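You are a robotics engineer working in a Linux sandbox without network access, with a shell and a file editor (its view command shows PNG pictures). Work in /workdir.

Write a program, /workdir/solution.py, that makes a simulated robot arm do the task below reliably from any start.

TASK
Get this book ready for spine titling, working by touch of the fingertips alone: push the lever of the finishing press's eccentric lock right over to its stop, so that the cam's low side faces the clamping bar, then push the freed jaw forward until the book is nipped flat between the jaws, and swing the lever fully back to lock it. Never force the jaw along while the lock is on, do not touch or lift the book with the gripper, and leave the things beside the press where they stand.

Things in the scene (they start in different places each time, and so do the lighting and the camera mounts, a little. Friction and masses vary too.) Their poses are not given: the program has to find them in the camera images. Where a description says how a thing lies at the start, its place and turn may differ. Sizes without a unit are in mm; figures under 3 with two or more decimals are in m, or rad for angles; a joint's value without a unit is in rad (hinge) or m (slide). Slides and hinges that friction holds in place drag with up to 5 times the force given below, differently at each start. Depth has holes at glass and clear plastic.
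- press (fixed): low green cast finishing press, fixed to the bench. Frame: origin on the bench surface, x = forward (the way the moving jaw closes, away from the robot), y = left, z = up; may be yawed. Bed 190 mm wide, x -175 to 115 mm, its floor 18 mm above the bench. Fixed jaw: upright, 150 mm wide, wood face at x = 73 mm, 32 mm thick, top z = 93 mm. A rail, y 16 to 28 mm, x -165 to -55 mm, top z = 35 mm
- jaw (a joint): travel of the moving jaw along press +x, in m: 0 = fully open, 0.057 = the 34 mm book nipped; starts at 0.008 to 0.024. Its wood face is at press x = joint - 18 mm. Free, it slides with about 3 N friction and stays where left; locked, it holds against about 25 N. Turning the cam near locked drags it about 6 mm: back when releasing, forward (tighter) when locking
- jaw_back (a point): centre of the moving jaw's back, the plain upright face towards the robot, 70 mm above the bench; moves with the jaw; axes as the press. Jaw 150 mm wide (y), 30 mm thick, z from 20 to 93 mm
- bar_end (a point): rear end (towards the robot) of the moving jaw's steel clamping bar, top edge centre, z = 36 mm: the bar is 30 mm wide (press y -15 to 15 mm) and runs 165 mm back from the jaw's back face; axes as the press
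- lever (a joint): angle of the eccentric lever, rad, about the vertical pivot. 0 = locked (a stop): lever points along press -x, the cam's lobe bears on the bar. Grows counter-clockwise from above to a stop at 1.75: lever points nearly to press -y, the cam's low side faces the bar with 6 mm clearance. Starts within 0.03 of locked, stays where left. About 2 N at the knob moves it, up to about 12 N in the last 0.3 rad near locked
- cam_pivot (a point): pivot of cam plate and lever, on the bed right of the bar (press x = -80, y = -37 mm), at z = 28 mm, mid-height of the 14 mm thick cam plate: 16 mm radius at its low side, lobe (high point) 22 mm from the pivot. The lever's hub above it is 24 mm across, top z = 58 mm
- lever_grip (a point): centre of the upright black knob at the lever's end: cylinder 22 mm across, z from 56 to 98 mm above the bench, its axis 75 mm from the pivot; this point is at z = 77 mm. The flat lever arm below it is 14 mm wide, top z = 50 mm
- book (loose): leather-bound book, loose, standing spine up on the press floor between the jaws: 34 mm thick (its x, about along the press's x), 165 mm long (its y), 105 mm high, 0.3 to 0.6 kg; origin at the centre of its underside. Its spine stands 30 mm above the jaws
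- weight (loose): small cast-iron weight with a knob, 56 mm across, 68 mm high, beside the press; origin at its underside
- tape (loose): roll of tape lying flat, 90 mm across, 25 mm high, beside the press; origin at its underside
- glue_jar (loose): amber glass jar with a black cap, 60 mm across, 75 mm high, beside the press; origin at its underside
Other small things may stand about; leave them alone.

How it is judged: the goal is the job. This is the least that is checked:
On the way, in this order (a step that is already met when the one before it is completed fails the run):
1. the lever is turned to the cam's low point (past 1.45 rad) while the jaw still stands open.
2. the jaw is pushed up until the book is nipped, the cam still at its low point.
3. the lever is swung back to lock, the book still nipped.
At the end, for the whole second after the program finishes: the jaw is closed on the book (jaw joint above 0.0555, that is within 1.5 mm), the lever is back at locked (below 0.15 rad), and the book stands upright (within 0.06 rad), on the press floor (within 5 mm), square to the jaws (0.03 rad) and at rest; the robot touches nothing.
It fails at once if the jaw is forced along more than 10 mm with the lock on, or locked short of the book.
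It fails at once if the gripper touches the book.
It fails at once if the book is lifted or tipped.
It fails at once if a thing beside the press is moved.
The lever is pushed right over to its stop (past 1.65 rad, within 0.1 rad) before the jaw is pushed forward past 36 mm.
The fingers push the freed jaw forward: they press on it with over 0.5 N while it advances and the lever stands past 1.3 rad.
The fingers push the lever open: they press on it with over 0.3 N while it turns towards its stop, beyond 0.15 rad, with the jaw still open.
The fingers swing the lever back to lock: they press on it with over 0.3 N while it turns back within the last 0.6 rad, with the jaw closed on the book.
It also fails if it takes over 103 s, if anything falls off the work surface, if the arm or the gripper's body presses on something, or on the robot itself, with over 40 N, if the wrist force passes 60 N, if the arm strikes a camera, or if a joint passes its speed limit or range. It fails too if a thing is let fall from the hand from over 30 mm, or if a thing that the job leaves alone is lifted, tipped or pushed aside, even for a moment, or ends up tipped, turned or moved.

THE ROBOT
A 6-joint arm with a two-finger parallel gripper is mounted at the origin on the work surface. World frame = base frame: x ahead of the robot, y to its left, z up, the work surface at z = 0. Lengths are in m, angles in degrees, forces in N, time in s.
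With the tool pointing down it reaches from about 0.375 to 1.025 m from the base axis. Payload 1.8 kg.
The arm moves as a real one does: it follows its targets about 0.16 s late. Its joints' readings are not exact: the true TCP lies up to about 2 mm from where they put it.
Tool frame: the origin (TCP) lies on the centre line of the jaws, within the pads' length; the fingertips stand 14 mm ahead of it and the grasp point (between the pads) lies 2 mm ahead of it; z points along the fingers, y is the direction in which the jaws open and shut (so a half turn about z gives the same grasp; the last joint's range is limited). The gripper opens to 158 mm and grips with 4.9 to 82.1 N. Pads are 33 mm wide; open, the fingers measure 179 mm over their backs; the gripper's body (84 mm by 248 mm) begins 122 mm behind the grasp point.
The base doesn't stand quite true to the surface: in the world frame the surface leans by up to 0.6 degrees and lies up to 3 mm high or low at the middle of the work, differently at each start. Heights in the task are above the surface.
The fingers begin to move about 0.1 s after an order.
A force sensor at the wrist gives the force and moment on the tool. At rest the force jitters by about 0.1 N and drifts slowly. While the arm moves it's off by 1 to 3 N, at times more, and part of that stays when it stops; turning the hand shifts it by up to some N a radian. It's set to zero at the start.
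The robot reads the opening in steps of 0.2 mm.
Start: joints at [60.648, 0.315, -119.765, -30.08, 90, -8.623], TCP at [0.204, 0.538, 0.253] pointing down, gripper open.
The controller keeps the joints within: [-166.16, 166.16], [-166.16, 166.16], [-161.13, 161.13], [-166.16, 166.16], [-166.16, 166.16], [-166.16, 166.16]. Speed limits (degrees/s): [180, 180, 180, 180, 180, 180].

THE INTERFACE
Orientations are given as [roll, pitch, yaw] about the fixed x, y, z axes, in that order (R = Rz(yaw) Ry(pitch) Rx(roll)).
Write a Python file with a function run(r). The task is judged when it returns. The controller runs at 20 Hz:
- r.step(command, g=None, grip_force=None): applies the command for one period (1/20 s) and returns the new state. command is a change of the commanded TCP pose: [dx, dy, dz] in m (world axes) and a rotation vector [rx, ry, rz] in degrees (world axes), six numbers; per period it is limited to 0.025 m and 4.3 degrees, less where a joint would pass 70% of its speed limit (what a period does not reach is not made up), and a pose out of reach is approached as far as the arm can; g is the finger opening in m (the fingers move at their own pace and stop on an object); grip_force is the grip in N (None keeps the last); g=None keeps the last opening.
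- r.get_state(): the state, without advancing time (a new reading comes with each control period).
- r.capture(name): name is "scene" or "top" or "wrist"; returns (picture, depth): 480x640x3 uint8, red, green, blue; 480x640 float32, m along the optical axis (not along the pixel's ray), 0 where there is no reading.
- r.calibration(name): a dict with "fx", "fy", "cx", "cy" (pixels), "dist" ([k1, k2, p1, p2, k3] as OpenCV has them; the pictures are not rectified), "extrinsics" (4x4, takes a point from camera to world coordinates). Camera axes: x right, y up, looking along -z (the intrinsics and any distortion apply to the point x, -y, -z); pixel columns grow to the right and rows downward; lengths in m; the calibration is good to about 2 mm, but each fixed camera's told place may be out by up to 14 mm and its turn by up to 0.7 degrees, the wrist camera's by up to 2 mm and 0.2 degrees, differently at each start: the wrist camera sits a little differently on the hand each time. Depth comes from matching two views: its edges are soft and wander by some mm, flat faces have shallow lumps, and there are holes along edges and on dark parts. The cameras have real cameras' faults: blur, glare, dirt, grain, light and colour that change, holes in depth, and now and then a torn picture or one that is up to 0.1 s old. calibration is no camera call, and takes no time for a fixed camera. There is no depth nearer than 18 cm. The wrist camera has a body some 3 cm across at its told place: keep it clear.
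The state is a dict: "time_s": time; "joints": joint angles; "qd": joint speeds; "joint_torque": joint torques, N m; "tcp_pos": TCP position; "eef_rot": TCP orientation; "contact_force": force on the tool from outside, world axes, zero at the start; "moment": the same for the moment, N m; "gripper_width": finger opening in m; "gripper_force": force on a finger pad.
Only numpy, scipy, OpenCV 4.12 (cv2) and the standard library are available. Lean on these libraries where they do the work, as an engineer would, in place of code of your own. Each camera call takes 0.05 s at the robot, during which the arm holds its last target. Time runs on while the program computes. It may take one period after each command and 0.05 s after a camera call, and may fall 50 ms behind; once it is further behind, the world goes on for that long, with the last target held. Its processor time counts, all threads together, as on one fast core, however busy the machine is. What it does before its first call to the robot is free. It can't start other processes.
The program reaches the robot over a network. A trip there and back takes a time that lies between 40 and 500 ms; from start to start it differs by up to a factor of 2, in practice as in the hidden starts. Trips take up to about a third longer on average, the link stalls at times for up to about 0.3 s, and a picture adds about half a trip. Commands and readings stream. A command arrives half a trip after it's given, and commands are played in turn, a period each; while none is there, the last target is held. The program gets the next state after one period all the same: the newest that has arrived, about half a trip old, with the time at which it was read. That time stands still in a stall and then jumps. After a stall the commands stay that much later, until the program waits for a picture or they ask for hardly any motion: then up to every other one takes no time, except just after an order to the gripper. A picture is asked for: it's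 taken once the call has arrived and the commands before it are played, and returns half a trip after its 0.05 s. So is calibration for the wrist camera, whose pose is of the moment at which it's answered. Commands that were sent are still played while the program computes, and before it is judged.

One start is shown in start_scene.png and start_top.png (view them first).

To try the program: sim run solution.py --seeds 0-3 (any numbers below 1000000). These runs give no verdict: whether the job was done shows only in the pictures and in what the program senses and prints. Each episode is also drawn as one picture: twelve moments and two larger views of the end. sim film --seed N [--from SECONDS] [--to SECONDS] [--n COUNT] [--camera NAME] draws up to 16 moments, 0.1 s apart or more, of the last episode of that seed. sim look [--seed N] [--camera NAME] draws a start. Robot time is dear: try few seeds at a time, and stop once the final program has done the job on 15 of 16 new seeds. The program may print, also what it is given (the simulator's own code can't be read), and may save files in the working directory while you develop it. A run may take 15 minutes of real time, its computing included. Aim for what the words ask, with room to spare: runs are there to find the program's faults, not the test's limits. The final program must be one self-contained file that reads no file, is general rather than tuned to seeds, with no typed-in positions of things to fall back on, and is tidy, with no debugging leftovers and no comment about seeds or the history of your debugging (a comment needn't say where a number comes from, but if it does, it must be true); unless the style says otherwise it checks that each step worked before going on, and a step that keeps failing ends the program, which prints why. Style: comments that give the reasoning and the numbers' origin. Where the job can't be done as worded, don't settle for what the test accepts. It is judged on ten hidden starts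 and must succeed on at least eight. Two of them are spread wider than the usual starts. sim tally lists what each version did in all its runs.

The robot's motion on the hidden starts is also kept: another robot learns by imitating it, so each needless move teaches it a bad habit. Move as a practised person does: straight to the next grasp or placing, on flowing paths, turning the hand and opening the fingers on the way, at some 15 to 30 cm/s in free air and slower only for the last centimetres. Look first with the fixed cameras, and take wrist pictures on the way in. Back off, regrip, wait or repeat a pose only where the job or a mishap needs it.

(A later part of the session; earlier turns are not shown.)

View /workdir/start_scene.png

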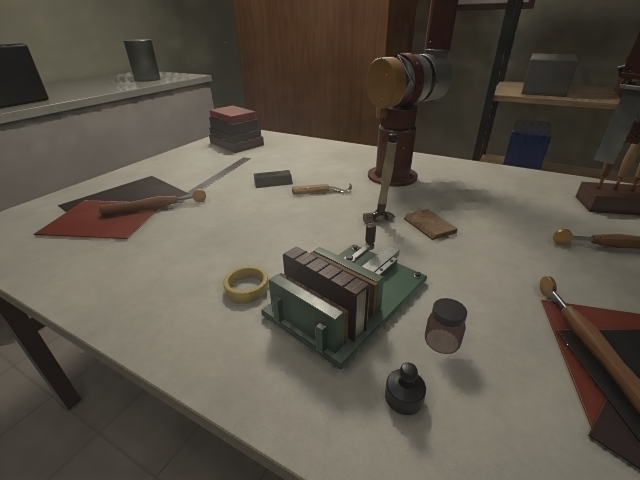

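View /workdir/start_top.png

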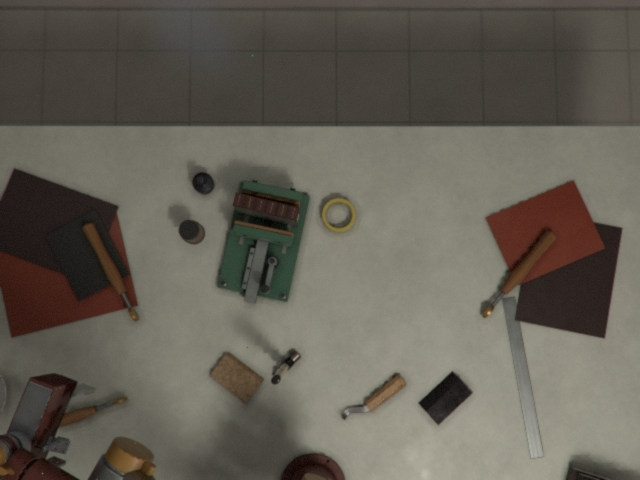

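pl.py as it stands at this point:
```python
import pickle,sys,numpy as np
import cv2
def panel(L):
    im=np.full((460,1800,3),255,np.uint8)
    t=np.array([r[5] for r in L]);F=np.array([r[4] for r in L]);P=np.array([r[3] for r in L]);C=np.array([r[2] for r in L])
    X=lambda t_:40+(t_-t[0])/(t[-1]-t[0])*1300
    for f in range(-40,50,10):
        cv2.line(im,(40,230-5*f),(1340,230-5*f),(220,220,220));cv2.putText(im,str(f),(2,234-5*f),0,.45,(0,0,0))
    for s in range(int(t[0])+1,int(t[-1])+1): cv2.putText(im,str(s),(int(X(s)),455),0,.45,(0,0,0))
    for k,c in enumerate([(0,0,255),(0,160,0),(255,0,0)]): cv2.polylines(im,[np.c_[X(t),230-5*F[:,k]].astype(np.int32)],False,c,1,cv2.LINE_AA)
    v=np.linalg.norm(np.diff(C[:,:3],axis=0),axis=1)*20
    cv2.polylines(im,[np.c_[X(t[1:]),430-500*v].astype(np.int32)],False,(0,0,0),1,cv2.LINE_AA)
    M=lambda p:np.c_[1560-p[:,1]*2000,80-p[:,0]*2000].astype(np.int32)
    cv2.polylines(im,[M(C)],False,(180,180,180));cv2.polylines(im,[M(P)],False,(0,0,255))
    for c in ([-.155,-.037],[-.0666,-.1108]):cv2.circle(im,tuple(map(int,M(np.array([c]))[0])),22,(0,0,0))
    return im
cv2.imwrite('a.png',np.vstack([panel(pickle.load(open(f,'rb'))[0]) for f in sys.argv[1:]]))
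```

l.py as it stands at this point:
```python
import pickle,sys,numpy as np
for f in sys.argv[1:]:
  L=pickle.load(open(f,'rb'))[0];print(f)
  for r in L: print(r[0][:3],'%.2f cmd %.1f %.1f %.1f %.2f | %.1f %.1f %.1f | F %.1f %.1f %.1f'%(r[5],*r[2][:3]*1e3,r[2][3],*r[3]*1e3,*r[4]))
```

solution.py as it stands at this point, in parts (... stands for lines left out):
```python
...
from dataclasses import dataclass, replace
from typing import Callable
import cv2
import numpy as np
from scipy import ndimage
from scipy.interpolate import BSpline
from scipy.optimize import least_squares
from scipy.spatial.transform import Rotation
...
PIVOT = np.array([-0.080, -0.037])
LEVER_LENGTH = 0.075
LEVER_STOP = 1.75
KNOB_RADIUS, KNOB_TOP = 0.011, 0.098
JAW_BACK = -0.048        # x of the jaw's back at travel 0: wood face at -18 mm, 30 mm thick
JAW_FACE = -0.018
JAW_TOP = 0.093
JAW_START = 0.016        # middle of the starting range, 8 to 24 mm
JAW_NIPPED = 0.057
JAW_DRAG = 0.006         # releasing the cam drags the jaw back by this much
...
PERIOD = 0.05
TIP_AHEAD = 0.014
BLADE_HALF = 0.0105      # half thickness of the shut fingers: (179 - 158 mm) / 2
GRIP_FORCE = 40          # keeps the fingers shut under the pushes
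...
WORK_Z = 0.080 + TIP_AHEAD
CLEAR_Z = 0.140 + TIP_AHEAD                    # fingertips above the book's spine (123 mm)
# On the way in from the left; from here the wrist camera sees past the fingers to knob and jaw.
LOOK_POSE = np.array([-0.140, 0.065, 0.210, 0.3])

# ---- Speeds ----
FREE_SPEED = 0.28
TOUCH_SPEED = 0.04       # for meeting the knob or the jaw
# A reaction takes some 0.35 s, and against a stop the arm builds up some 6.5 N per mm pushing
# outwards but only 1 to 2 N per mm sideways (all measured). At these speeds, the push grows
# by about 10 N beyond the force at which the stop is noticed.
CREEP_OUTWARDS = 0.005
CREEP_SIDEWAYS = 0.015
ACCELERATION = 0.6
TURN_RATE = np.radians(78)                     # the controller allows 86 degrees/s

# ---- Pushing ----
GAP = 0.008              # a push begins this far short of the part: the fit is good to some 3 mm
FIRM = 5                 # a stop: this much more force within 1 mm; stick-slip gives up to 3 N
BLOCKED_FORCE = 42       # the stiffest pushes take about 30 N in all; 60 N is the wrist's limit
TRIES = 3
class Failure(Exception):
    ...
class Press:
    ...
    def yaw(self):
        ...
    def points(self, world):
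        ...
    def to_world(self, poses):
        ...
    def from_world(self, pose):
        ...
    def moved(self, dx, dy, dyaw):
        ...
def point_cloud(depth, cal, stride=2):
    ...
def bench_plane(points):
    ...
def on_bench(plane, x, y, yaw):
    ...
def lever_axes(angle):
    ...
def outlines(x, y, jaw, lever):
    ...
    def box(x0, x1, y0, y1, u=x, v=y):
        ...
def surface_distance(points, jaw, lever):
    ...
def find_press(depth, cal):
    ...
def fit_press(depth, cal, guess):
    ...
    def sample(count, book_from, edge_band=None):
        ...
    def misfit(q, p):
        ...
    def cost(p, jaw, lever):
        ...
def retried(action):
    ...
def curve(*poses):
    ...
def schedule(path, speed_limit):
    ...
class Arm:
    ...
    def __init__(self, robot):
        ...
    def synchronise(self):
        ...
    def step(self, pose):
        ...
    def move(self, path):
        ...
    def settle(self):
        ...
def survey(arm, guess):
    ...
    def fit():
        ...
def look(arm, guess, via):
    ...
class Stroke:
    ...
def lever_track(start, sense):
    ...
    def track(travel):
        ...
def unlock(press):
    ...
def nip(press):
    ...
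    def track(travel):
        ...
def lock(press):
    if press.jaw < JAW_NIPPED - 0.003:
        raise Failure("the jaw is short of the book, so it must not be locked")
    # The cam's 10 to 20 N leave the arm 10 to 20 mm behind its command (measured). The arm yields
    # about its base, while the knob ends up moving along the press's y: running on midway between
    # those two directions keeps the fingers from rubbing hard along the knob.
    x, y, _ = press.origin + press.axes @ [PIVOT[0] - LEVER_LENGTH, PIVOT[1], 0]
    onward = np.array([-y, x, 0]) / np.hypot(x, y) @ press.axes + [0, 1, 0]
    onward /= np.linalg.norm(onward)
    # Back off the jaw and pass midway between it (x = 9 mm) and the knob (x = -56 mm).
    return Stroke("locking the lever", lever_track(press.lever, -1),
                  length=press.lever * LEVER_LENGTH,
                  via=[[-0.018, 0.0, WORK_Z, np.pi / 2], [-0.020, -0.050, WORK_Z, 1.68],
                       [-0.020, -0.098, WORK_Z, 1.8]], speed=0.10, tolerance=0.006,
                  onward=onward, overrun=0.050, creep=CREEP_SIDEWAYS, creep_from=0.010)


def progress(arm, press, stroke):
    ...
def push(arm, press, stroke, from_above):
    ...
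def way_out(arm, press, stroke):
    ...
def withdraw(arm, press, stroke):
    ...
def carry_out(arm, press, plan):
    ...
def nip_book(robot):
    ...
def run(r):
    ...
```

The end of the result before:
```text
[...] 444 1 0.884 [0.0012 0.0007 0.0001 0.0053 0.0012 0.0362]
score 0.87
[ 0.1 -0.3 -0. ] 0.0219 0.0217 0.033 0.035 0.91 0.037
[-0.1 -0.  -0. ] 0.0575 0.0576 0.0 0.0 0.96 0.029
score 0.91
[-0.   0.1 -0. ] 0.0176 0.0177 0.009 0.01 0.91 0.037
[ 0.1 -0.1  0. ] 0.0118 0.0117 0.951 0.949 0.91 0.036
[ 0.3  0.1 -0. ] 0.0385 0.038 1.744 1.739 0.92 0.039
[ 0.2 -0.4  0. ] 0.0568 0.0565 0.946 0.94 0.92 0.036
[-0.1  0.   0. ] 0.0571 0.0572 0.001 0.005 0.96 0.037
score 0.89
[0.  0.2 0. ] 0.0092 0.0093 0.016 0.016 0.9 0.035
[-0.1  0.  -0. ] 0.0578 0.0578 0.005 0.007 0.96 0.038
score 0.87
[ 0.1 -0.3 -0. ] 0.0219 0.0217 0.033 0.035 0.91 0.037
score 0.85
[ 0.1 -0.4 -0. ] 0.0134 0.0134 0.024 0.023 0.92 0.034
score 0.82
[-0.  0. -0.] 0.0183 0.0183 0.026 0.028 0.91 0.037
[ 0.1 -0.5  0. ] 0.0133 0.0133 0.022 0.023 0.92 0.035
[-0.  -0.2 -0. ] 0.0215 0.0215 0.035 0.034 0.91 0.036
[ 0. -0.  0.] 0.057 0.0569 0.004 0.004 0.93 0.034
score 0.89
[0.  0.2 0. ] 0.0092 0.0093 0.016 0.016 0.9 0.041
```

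```bash
cd /workdir; sim run solution.py --seeds 100-105
```

```text
seed 100: ran (16.34 s, 0.12 s of it while the program computed)
  peaks (forces smoothed over 0.04 s; joint_speed as a share of its limit): {'wrist_N': 38.36, 'joint_speed': 0.47}
  printed:
    Done unlocking the lever: stop felt +1.1 mm from its expected place
    Done nipping the book: stop felt -1.0 mm from its expected place
    Done locking the lever: stop felt +0.3 mm from its expected place
    The book is nipped and locked: jaw seen at 57.1 mm, lever at 0.00 rad
seed 101: ran (17.19 s, 0.12 s of it while the program computed)
  peaks (forces smoothed over 0.04 s; joint_speed as a share of its limit): {'wrist_N': 38.46, 'joint_speed': 0.46}
  printed:
    Done unlocking the lever: stop felt +0.9 mm from its expected place
    Done nipping the book: stop felt -0.4 mm from its expected place
    Done locking the lever: stop felt +0.3 mm from its expected place
    The book is nipped and locked: jaw seen at 57.0 mm, lever at 0.00 rad
seed 102: ran (16.33 s, 0.11 s of it while the program computed)
  peaks (forces smoothed over 0.04 s; joint_speed as a share of its limit): {'wrist_N': 33.56, 'joint_speed': 0.46}
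  printed:
    Done unlocking the lever: stop felt -1.5 mm from its expected place
    Done nipping the book: stop felt -0.3 mm from its expected place
    Done locking the lever: stop felt -0.5 mm from its expected place
    The book is nipped and locked: jaw seen at 56.7 mm, lever at 0.00 rad
seed 103: ran (18.07 s, 0.12 s of it while the program computed)
  peaks (forces smoothed over 0.04 s; joint_speed as a share of its limit): {'wrist_N': 49.3, 'joint_speed': 0.42}
  printed:
    Done unlocking the lever: stop felt +0.3 mm from its expected place
    Done nipping the book: stop felt -0.6 mm from its expected place
    Done locking the lever: stop felt +1.5 mm from its expected place
    The book is nipped and locked: jaw seen at 57.4 mm, lever at 0.00 rad
seed 104: ran (16.03 s, 0.1 s of it while the program computed)
  peaks (forces smoothed over 0.04 s; joint_speed as a share of its limit): {'wrist_N': 31.76, 'joint_speed': 0.46}
  printed:
    Done unlocking the lever: stop felt +0.5 mm from its expected place
    Done nipping the book: stop felt -0.6 mm from its expected place
    Done locking the lever: stop felt -0.2 mm from its expected place
    The book is nipped and locked: jaw seen at 57.6 mm, lever at 0.00 rad
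seed 105: ran (17.36 s, 0.11 s of it while the program computed)
  peaks (forces smoothed over 0.04 s; joint_speed as a share of its limit): {'wrist_N': 35.67, 'joint_speed': 0.47}
  printed:
    Done unlocking the lever: stop felt -1.5 mm from its expected place
    Done nipping the book: stop felt -0.1 mm from its expected place
    Done locking the lever: stop felt +1.7 mm from its expected place
    The book is nipped and locked: jaw seen at 57.4 mm, lever at 0.00 rad
seed 100 drawn, picture: /workdir/pics/film_23_100.png
seed 101 drawn, picture: /workdir/pics/film_23_101.png
seed 102 drawn, picture: /workdir/pics/film_23_102.png
seed 103 drawn, picture: /workdir/pics/film_23_103.png
seed 104 drawn, picture: /workdir/pics/film_23_104.png
seed 105 drawn, picture: /workdir/pics/film_23_105.png
6 run
```

```bash
cd /workdir; mv data/r_* old; cat solution.py dbg_tail.py > dbg.py; sim run dbg.py --seeds 103; python3 pl.py data/r_*; python3 l.py data/r_* | awk '{f=sqrt($(NF)^2+$(NF-1)^2+$(NF-2)^2); if (f>19) print $0, f}'
```

View /workdir/a.png

View /workdir/pics/film_23_103.png

```text
seed 103: ran (18.61 s, 0.17 s of it while the program computed)
  peaks (forces smoothed over 0.04 s; joint_speed as a share of its limit): {'wrist_N': 49.3, 'joint_speed': 0.42}
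  printed:
    fit [ 5.905e-01 -1.500e-01 -5.000e-04] yaw 0.213 jaw 0.0220 lever 0.002 agree 0.92
    Done unlocking the lever: stop felt +0.3 mm from its expected place
    Done nipping the book: stop felt -0.6 mm from its expected place
    Done locking the lever: stop felt +1.5 mm from its expected place
    fit [ 5.891e-01 -1.511e-01 -4.000e-04] yaw 0.210 jaw 0.0574 lever 0.000 agree 0.96
    The book is nipped and locked: jaw seen at 57.4 mm, lever at 0.00 rad
    t_end 16.6833
    END jaw 0.0574 lever 0.000 agree 0.96
seed 103 drawn, picture: /workdir/pics/film_24_103.png
1 run
awk: cmd. line:1: (FILENAME=- FNR=1) fatal: attempt to access field -1
Traceback (most recent call last):
  File "/workdir/l.py", line 4, in <module>
    for r in L: print(r[0][:3],'%.2f cmd %.1f %.1f %.1f %.2f | %.1f %.1f %.1f | F %.1f %.1f %.1f'%(r[5],*r[2][:3]*1e3,r[2][3],*r[3]*1e3,*r[4]))
                ~~~~~^^^^^^^^^^^^^^^^^^^^^^^^^^^^^^^^^^^^^^^^^^^^^^^^^^^^^^^^^^^^^^^^^^^^^^^^^^^^^^^^^^^^^^^^^^^^^^^^^^^^^^^^^^^^^^^^^^^^^^^^^^
BrokenPipeError: [Errno 32] Broken pipe
```

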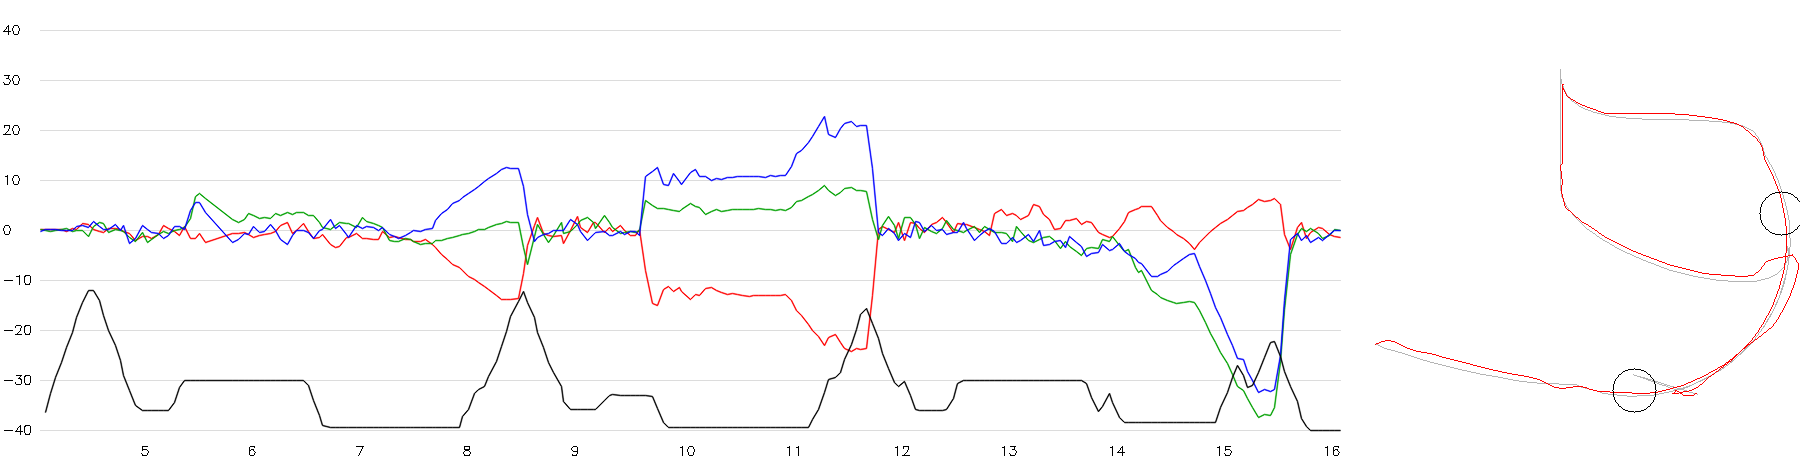

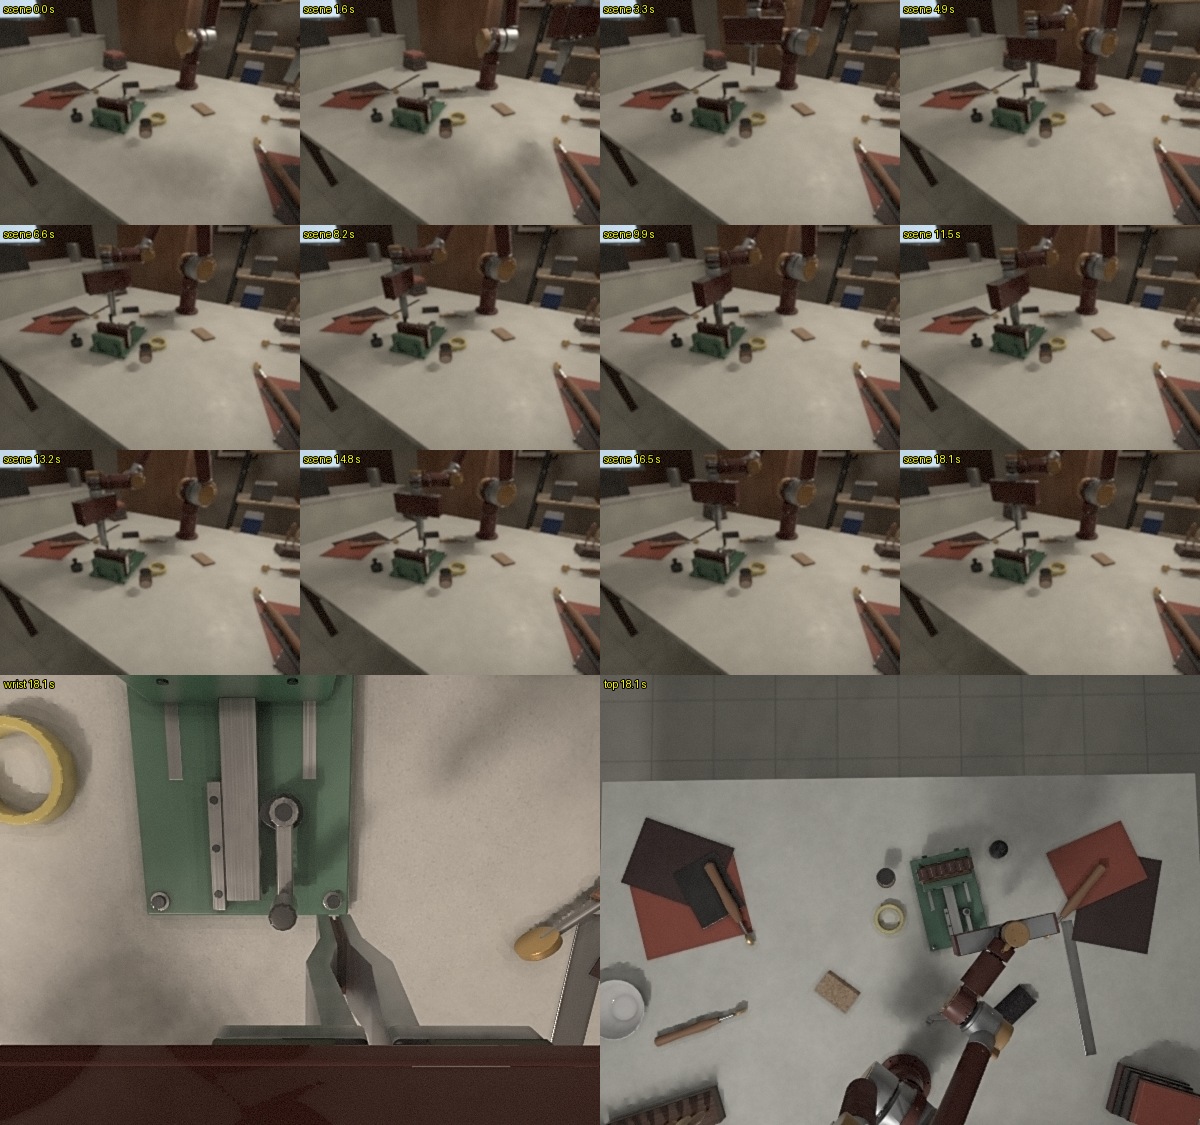

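```bash
cd /workdir; python3 - <<'E'
s=open('solution.py').read()
def rep(a,b):
    global s
    assert s.count(a)==1,a
    s=s.replace(a,b)
def between(a,b,new):
    global s
    i=s.index(a);j=s.index(b,i);s=s[:i]+new+s[j:]
between("    # The cam's 10 to 20 N","    # Back off the jaw and pass",'''    # The cam's 10 to 20 N leave the arm 10 to 20 mm behind its command (measured). Running on
    # sideways, about the base, meets the stop most softly; leaning a third of the way towards the
    # knob's own direction, the press's y, lessens the rubbing along the knob. What that adds in
    # the stiff, outward direction is paid for with a slower creep.
    x, y, _ = press.origin + press.axes @ [PIVOT[0] - LEVER_LENGTH, PIVOT[1], 0]
    outwards, sideways = np.array([[x, y, 0], [-y, x, 0]]) / np.hypot(x, y) @ press.axes
    onward = 2 * sideways + [0, 1, 0]
    onward /= np.linalg.norm(onward)
    creep = 1 / (1 / CREEP_SIDEWAYS + abs(onward @ outwards) / CREEP_OUTWARDS)
''')
rep("creep=CREEP_SIDEWAYS, creep_from=0.010","creep=creep, creep_from=0.009")
rep('''# A reaction takes some 0.35 s, and against a stop the arm builds up some 6.5 N per mm pushing
# outwards but only 1 to 2 N per mm sideways (all measured). At these speeds, the push grows
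# by about 10 N beyond the force at which the stop is noticed.''','''# A reaction takes some 0.4 s, and against a stop the arm builds up some 6.5 N per mm pushing
# outwards but only 1 to 2 N per mm sideways (all measured). At these speeds, the push grows
# by no more than about 13 N beyond the force at which the stop is noticed.''')
open('solution.py','w').write(s)
E
mv data/r_* old; cat solution.py dbg_tail.py > dbg.py; sim run dbg.py --seeds 103;sim run dbg.py --seeds 0; python3 pl.py data/r_*
```

View /workdir/a.png

```text
seed 103: ran (19.3 s, 0.12 s of it while the program computed)
  peaks (forces smoothed over 0.04 s; joint_speed as a share of its limit): {'wrist_N': 34.27, 'joint_speed': 0.42}
  printed:
    fit [ 5.905e-01 -1.500e-01 -5.000e-04] yaw 0.213 jaw 0.0220 lever 0.002 agree 0.92
    Done unlocking the lever: stop felt +0.3 mm from its expected place
    Done nipping the book: stop felt -0.6 mm from its expected place
    Done locking the lever: stop felt +1.5 mm from its expected place
    fit [ 5.887e-01 -1.509e-01 -5.000e-04] yaw 0.212 jaw 0.0577 lever 0.000 agree 0.96
    The book is nipped and locked: jaw seen at 57.7 mm, lever at 0.00 rad
    t_end 17.425
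    END jaw 0.0575 lever 0.000 agree 0.96
seed 103 drawn, picture: /workdir/pics/film_25_103.png
1 run
seed 0: ran (18.17 s, 0.12 s of it while the program computed)
  peaks (forces smoothed over 0.04 s; joint_speed as a share of its limit): {'wrist_N': 40.25, 'joint_speed': 0.48}
  printed:
    fit [0.6003 0.0641 0.004 ] yaw -0.291 jaw 0.0217 lever 0.035 agree 0.91
    Done unlocking the lever: stop felt +0.7 mm from its expected place
    Done nipping the book: stop felt -0.4 mm from its expected place
    Done locking the lever: stop felt +0.2 mm from its expected place
    fit [0.6006 0.0634 0.0052] yaw -0.291 jaw 0.0577 lever 0.000 agree 0.96
    The book is nipped and locked: jaw seen at 57.7 mm, lever at 0.00 rad
    t_end 16.375
    END jaw 0.0576 lever 0.000 agree 0.96
seed 0 drawn, picture: /workdir/pics/film_26_0.png
1 run
```

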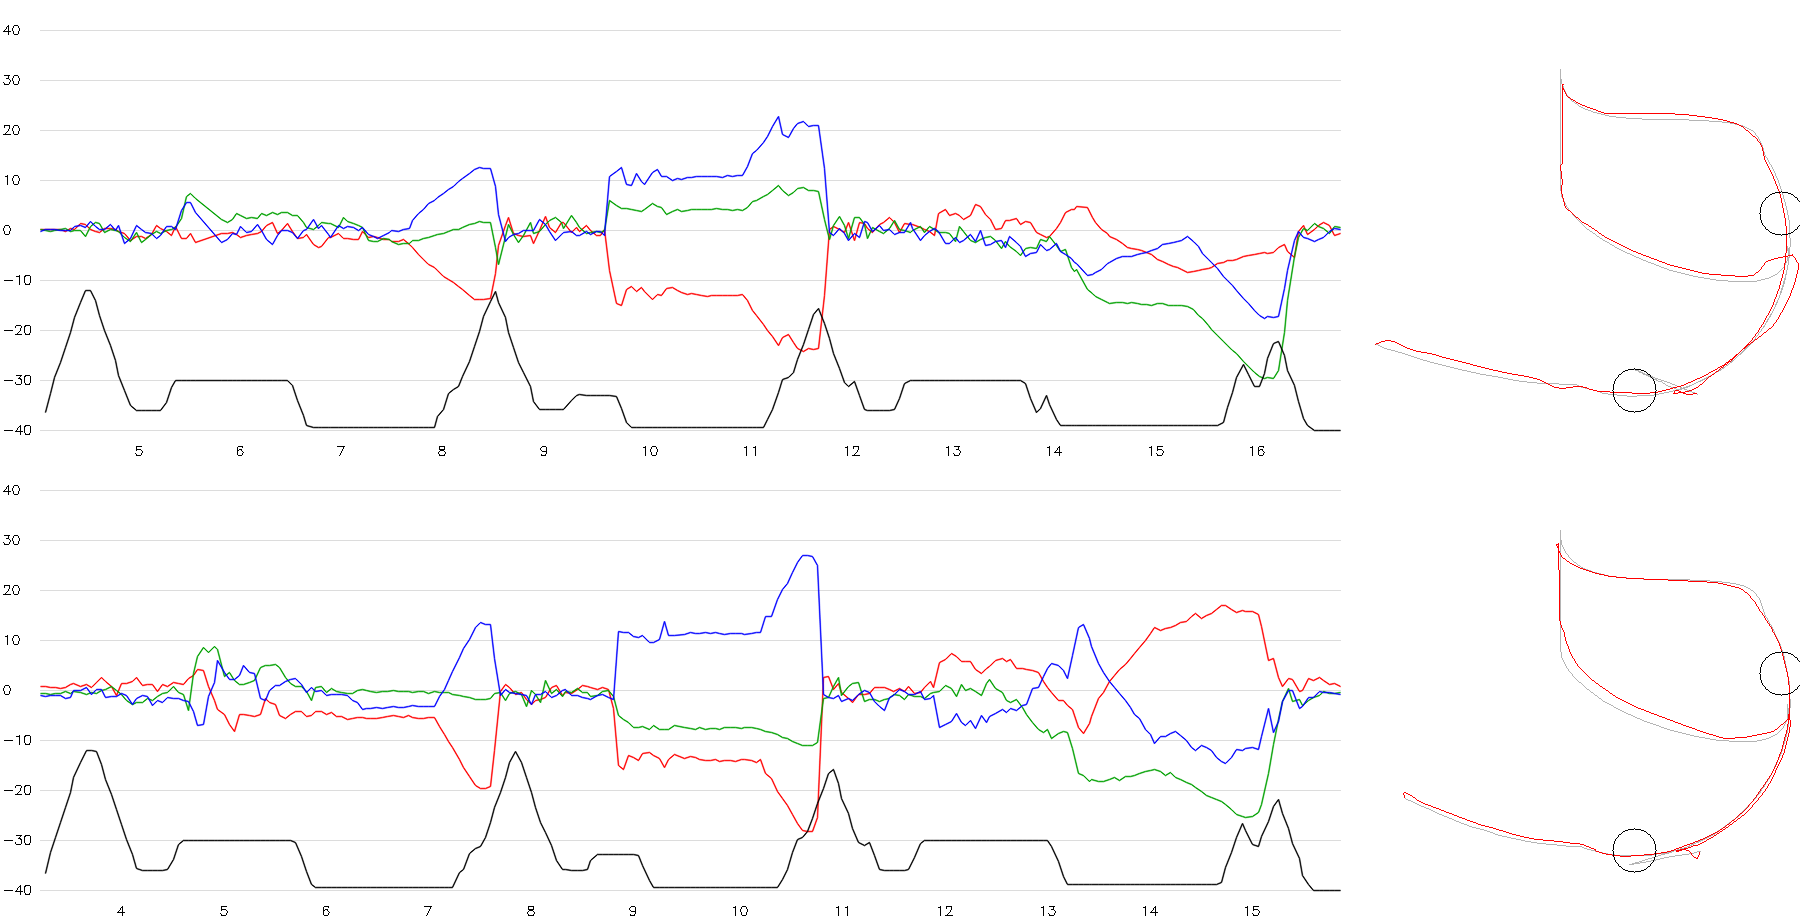

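```bash
cd /workdir; sim run solution.py --seeds 200-207 | grep -v drawn
```

```text
seed 200: ran (16.42 s, 0.12 s of it while the program computed)
  peaks (forces smoothed over 0.04 s; joint_speed as a share of its limit): {'wrist_N': 27.39, 'joint_speed': 0.47}
  printed:
    Done unlocking the lever: stop felt -1.4 mm from its expected place
    Done nipping the book: stop felt -0.1 mm from its expected place
    Done locking the lever: stop felt -0.8 mm from its expected place
    The book is nipped and locked: jaw seen at 57.8 mm, lever at 0.00 rad
seed 201: ran (16.46 s, 0.12 s of it while the program computed)
  peaks (forces smoothed over 0.04 s; joint_speed as a share of its limit): {'wrist_N': 38.62, 'joint_speed': 0.47}
  printed:
    Done unlocking the lever: stop felt +1.0 mm from its expected place
    Done nipping the book: stop felt -1.1 mm from its expected place
    Done locking the lever: stop felt -0.5 mm from its expected place
    The book is nipped and locked: jaw seen at 56.9 mm, lever at 0.00 rad
seed 202: ran (17.72 s, 0.12 s of it while the program computed)
  peaks (forces smoothed over 0.04 s; joint_speed as a share of its limit): {'wrist_N': 29.68, 'joint_speed': 0.45}
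  printed:
    Done unlocking the lever: stop felt +1.2 mm from its expected place
    Done nipping the book: stop felt -0.5 mm from its expected place
    Done locking the lever: stop felt -0.1 mm from its expected place
    The book is nipped and locked: jaw seen at 57.8 mm, lever at 0.00 rad
seed 203: ran (17.01 s, 0.12 s of it while the program computed)
  peaks (forces smoothed over 0.04 s; joint_speed as a share of its limit): {'wrist_N': 40.85, 'joint_speed': 0.47}
  printed:
    Done unlocking the lever: stop felt -0.0 mm from its expected place
    Done nipping the book: stop felt -0.4 mm from its expected place
    Done locking the lever: stop felt -0.3 mm from its expected place
    The book is nipped and locked: jaw seen at 57.3 mm, lever at 0.00 rad
seed 204: ran (16.9 s, 0.12 s of it while the program computed)
  peaks (forces smoothed over 0.04 s; joint_speed as a share of its limit): {'wrist_N': 37.2, 'joint_speed': 0.48}
  printed:
    Done unlocking the lever: stop felt -0.2 mm from its expected place
    Done nipping the book: stop felt -0.2 mm from its expected place
    Done locking the lever: stop felt -0.8 mm from its expected place
    The book is nipped and locked: jaw seen at 56.8 mm, lever at 0.00 rad
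seed 205: ran (17.54 s, 0.11 s of it while the program computed)
  peaks (forces smoothed over 0.04 s; joint_speed as a share of its limit): {'wrist_N': 29.92, 'joint_speed': 0.45}
  printed:
    Done unlocking the lever: stop felt -2.2 mm from its expected place
    Done nipping the book: stop felt -0.7 mm from its expected place
    Done locking the lever: stop felt -0.6 mm from its expected place
    The book is nipped and locked: jaw seen at 57.8 mm, lever at 0.00 rad
seed 206: ran (16.99 s, 0.1 s of it while the program computed)
  peaks (forces smoothed over 0.04 s; joint_speed as a share of its limit): {'wrist_N': 41.15, 'joint_speed': 0.46}
  printed:
    Done unlocking the lever: stop felt -1.9 mm from its expected place
    Done nipping the book: stop felt -0.0 mm from its expected place
    Done locking the lever: stop felt -0.3 mm from its expected place
    The book is nipped and locked: jaw seen at 57.5 mm, lever at 0.01 rad
seed 207: ran (15.42 s, 0.11 s of it while the program computed)
  peaks (forces smoothed over 0.04 s; joint_speed as a share of its limit): {'wrist_N': 38.24, 'joint_speed': 0.47}
  printed:
    Done unlocking the lever: stop felt -3.4 mm from its expected place
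    Done nipping the book: stop felt +0.1 mm from its expected place
    Done locking the lever: stop felt -2.0 mm from its expected place
    The book is nipped and locked: jaw seen at 57.7 mm, lever at 0.00 rad
8 run
```

```bash
cd /workdir; sim run solution.py --seeds 208-215 | grep -v drawn; python3 - <<'E'
import cv2,glob,numpy as np
a=[]
for s in range(200,216):
    im=cv2.imread(glob.glob(f'pics/film_*_{s}.png')[0]);t=im[675+70:675+330,600+170:600+470];t=cv2.resize(t,None,fx=1.55,fy=1.55,interpolation=cv2.INTER_CUBIC);cv2.putText(t,str(s),(5,20),0,.7,(0,255,255),2);a.append(t)
cv2.imwrite('a.png',np.vstack([np.hstack(a[i:i+4]) for i in range(0,16,4)]))
E
sim film --seed 207 --from 3 --to 14 --n 16 --camera scene
```

View /workdir/a.png

```text
seed 208: ran (17.84 s, 0.12 s of it while the program computed)
  peaks (forces smoothed over 0.04 s; joint_speed as a share of its limit): {'wrist_N': 38.03, 'joint_speed': 0.46}
  printed:
    Done unlocking the lever: stop felt -0.9 mm from its expected place
    Done nipping the book: stop felt -0.7 mm from its expected place
    Done locking the lever: stop felt +0.7 mm from its expected place
    The book is nipped and locked: jaw seen at 57.3 mm, lever at 0.00 rad
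seed 209: ran (17.52 s, 0.12 s of it while the program computed)
  peaks (forces smoothed over 0.04 s; joint_speed as a share of its limit): {'wrist_N': 39.66, 'joint_speed': 0.47}
  printed:
    Done unlocking the lever: stop felt -0.3 mm from its expected place
    Done nipping the book: stop felt -1.0 mm from its expected place
    Done locking the lever: stop felt -1.2 mm from its expected place
    The book is nipped and locked: jaw seen at 57.7 mm, lever at 0.00 rad
seed 210: ran (16.37 s, 0.11 s of it while the program computed)
  peaks (forces smoothed over 0.04 s; joint_speed as a share of its limit): {'wrist_N': 31.94, 'joint_speed': 0.47}
  printed:
    Done unlocking the lever: stop felt -0.9 mm from its expected place
    Done nipping the book: stop felt -0.4 mm from its expected place
    Done locking the lever: stop felt +1.4 mm from its expected place
    The book is nipped and locked: jaw seen at 57.1 mm, lever at 0.00 rad
seed 211: ran (16.55 s, 0.12 s of it while the program computed)
  peaks (forces smoothed over 0.04 s; joint_speed as a share of its limit): {'wrist_N': 45.56, 'joint_speed': 0.46}
  printed:
    Done unlocking the lever: stop felt -1.0 mm from its expected place
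    Done nipping the book: stop felt -1.0 mm from its expected place
    Done locking the lever: stop felt -0.2 mm from its expected place
    The book is nipped and locked: jaw seen at 58.1 mm, lever at 0.00 rad
seed 212: ran (18.22 s, 0.11 s of it while the program computed)
  peaks (forces smoothed over 0.04 s; joint_speed as a share of its limit): {'wrist_N': 28.08, 'joint_speed': 0.45}
  printed:
    Done unlocking the lever: stop felt +2.2 mm from its expected place
    Done nipping the book: stop felt -0.0 mm from its expected place
    Done locking the lever: stop felt +0.5 mm from its expected place
    The book is nipped and locked: jaw seen at 57.9 mm, lever at 0.01 rad
seed 213: ran (16.01 s, 0.12 s of it while the program computed)
  peaks (forces smoothed over 0.04 s; joint_speed as a share of its limit): {'wrist_N': 36.71, 'joint_speed': 0.47}
  printed:
    Done unlocking the lever: stop felt -0.4 mm from its expected place
    Done nipping the book: stop felt -0.9 mm from its expected place
    Done locking the lever: stop felt -0.1 mm from its expected place
    The book is nipped and locked: jaw seen at 57.5 mm, lever at 0.00 rad
seed 214: ran (18.39 s, 0.12 s of it while the program computed)
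  peaks (forces smoothed over 0.04 s; joint_speed as a share of its limit): {'wrist_N': 38.36, 'joint_speed': 0.44}
  printed:
    Done unlocking the lever: stop felt -0.2 mm from its expected place
    Done nipping the book: stop felt -0.9 mm from its expected place
    Done locking the lever: stop felt +0.8 mm from its expected place
    The book is nipped and locked: jaw seen at 57.3 mm, lever at 0.00 rad
seed 215: ran (19.42 s, 0.12 s of it while the program computed)
  peaks (forces smoothed over 0.04 s; joint_speed as a share of its limit): {'wrist_N': 32.32, 'joint_speed': 0.43}
  printed:
    Done unlocking the lever: stop felt -0.1 mm from its expected place
    Done nipping the book: stop felt -0.2 mm from its expected place
    Done locking the lever: stop felt +0.5 mm from its expected place
    The book is nipped and locked: jaw seen at 57.6 mm, lever at 0.00 rad
8 run
picture: /workdir/pics/part_0_207.png
```

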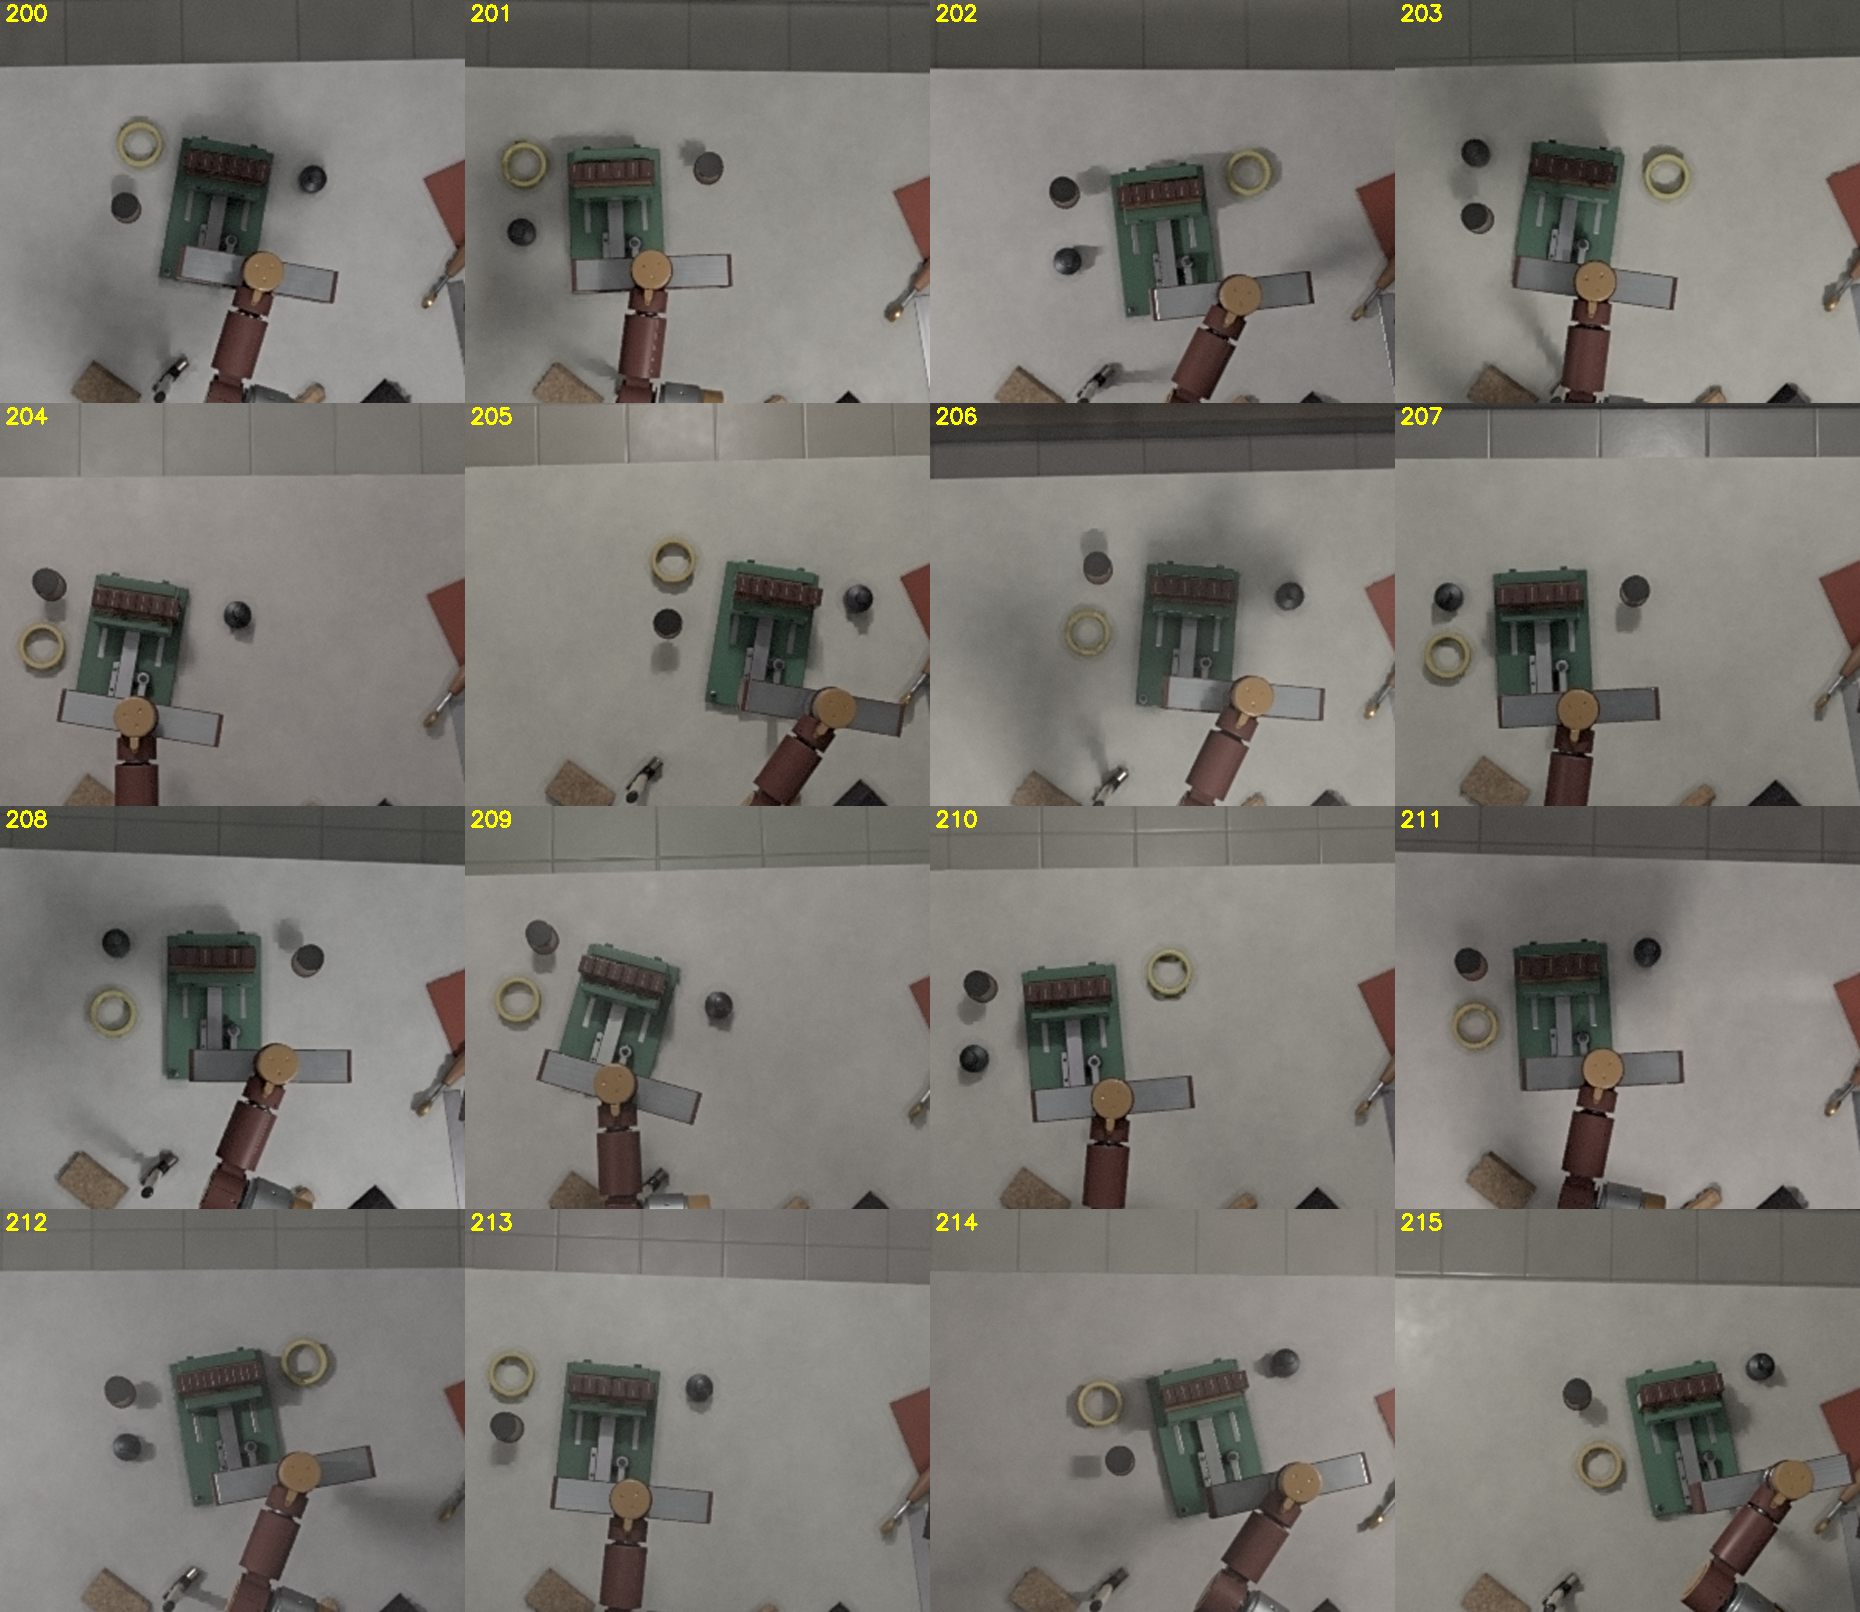

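View /workdir/pics/part_0_207.png

```bash
cd /workdir; mkdir -p dev; mv a.png b.png c.py v*.py ex.py grab.py l.py pl.py t?.py try1.py mot.py see.py dbg*.py inj.py program.py data old dev/; rm -rf __pycache__; ls; sim tally; awk 'length>100' solution.py; grep -n -i "seed\|debug\|open(" solution.py
```

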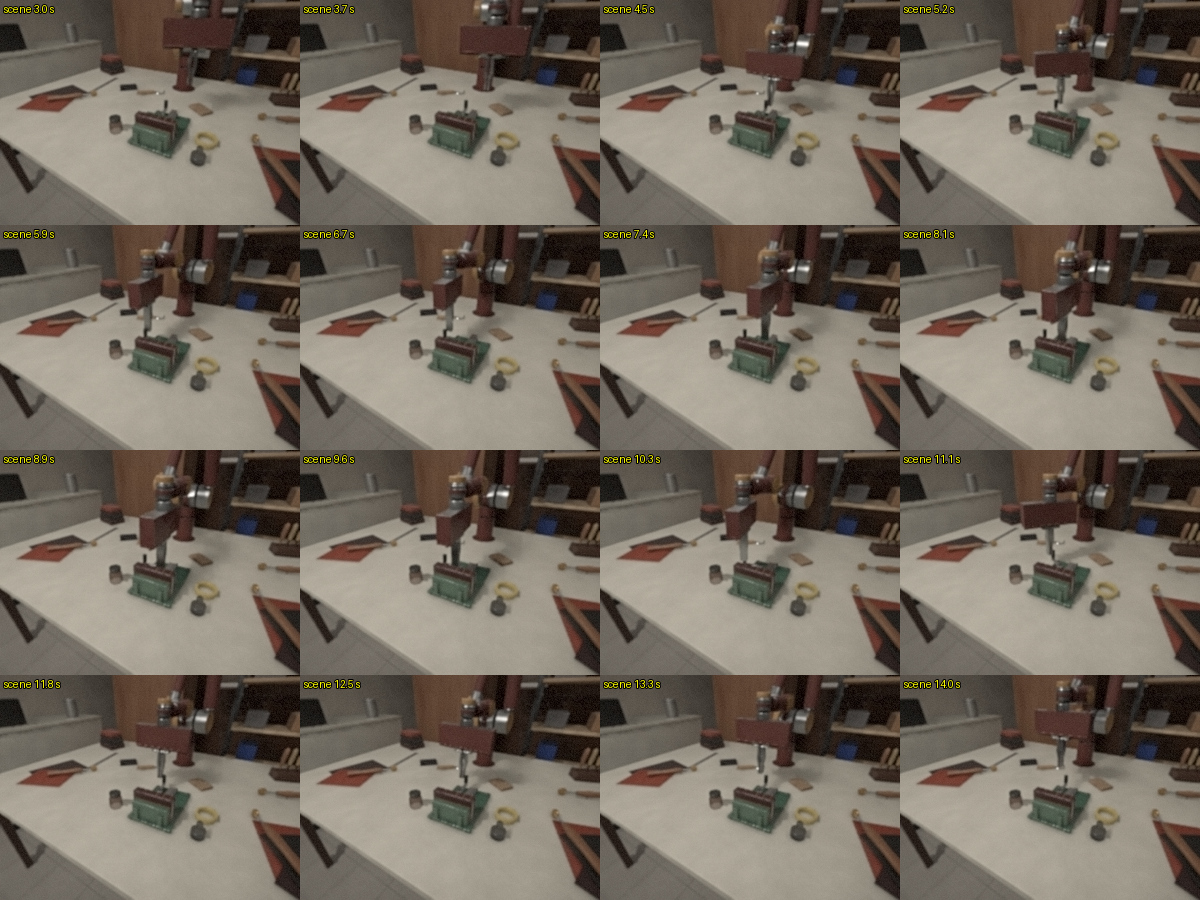

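```text
dev
pics
solution.py
start_scene.png
start_top.png
version 1, grab.py: 4 runs, on seeds 0-3; peak wrist force 2 N, highest fall 0 mm, largest shift of a thing to be left alone 0 mm
version 2, ex.py: 2 runs, on seeds 0-1; peak wrist force 2 N, highest fall 0 mm, largest shift of a thing to be left alone 0 mm
version 3, try1.py: 2 runs, on seeds 0-1; peak wrist force 57 N, highest fall 0 mm, largest shift of a thing to be left alone 0 mm
version 4, dbg.py: 2 runs, on seeds 0-1; peak wrist force 44 N, highest fall 0 mm, largest shift of a thing to be left alone 0 mm
version 5, dbg.py: 4 runs, on seeds 0-3; peak wrist force 40 N, highest fall 0 mm, largest shift of a thing to be left alone 0 mm
version 6, dbg.py: 1 runs, on seeds 4; peak wrist force 31 N, highest fall 0 mm, largest shift of a thing to be left alone 0 mm
version 7, dbg.py: 2 runs, on seeds 0,3; peak wrist force 40 N, highest fall 0 mm, largest shift of a thing to be left alone 0 mm
version 8, solution.py: 6 runs, on seeds 100-105; peak wrist force 49 N, highest fall 0 mm, largest shift of a thing to be left alone 0 mm
version 9, dbg.py: 1 runs, on seeds 103; peak wrist force 49 N, highest fall 0 mm, largest shift of a thing to be left alone 0 mm
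version 10, dbg.py: 2 runs, on seeds 0,103; peak wrist force 40 N, highest fall 0 mm, largest shift of a thing to be left alone 0 mm
version 11, solution.py as it stands: 16 runs, on seeds 200-215; peak wrist force 46 N, highest fall 0 mm, largest shift of a thing to be left alone 0 mm
```

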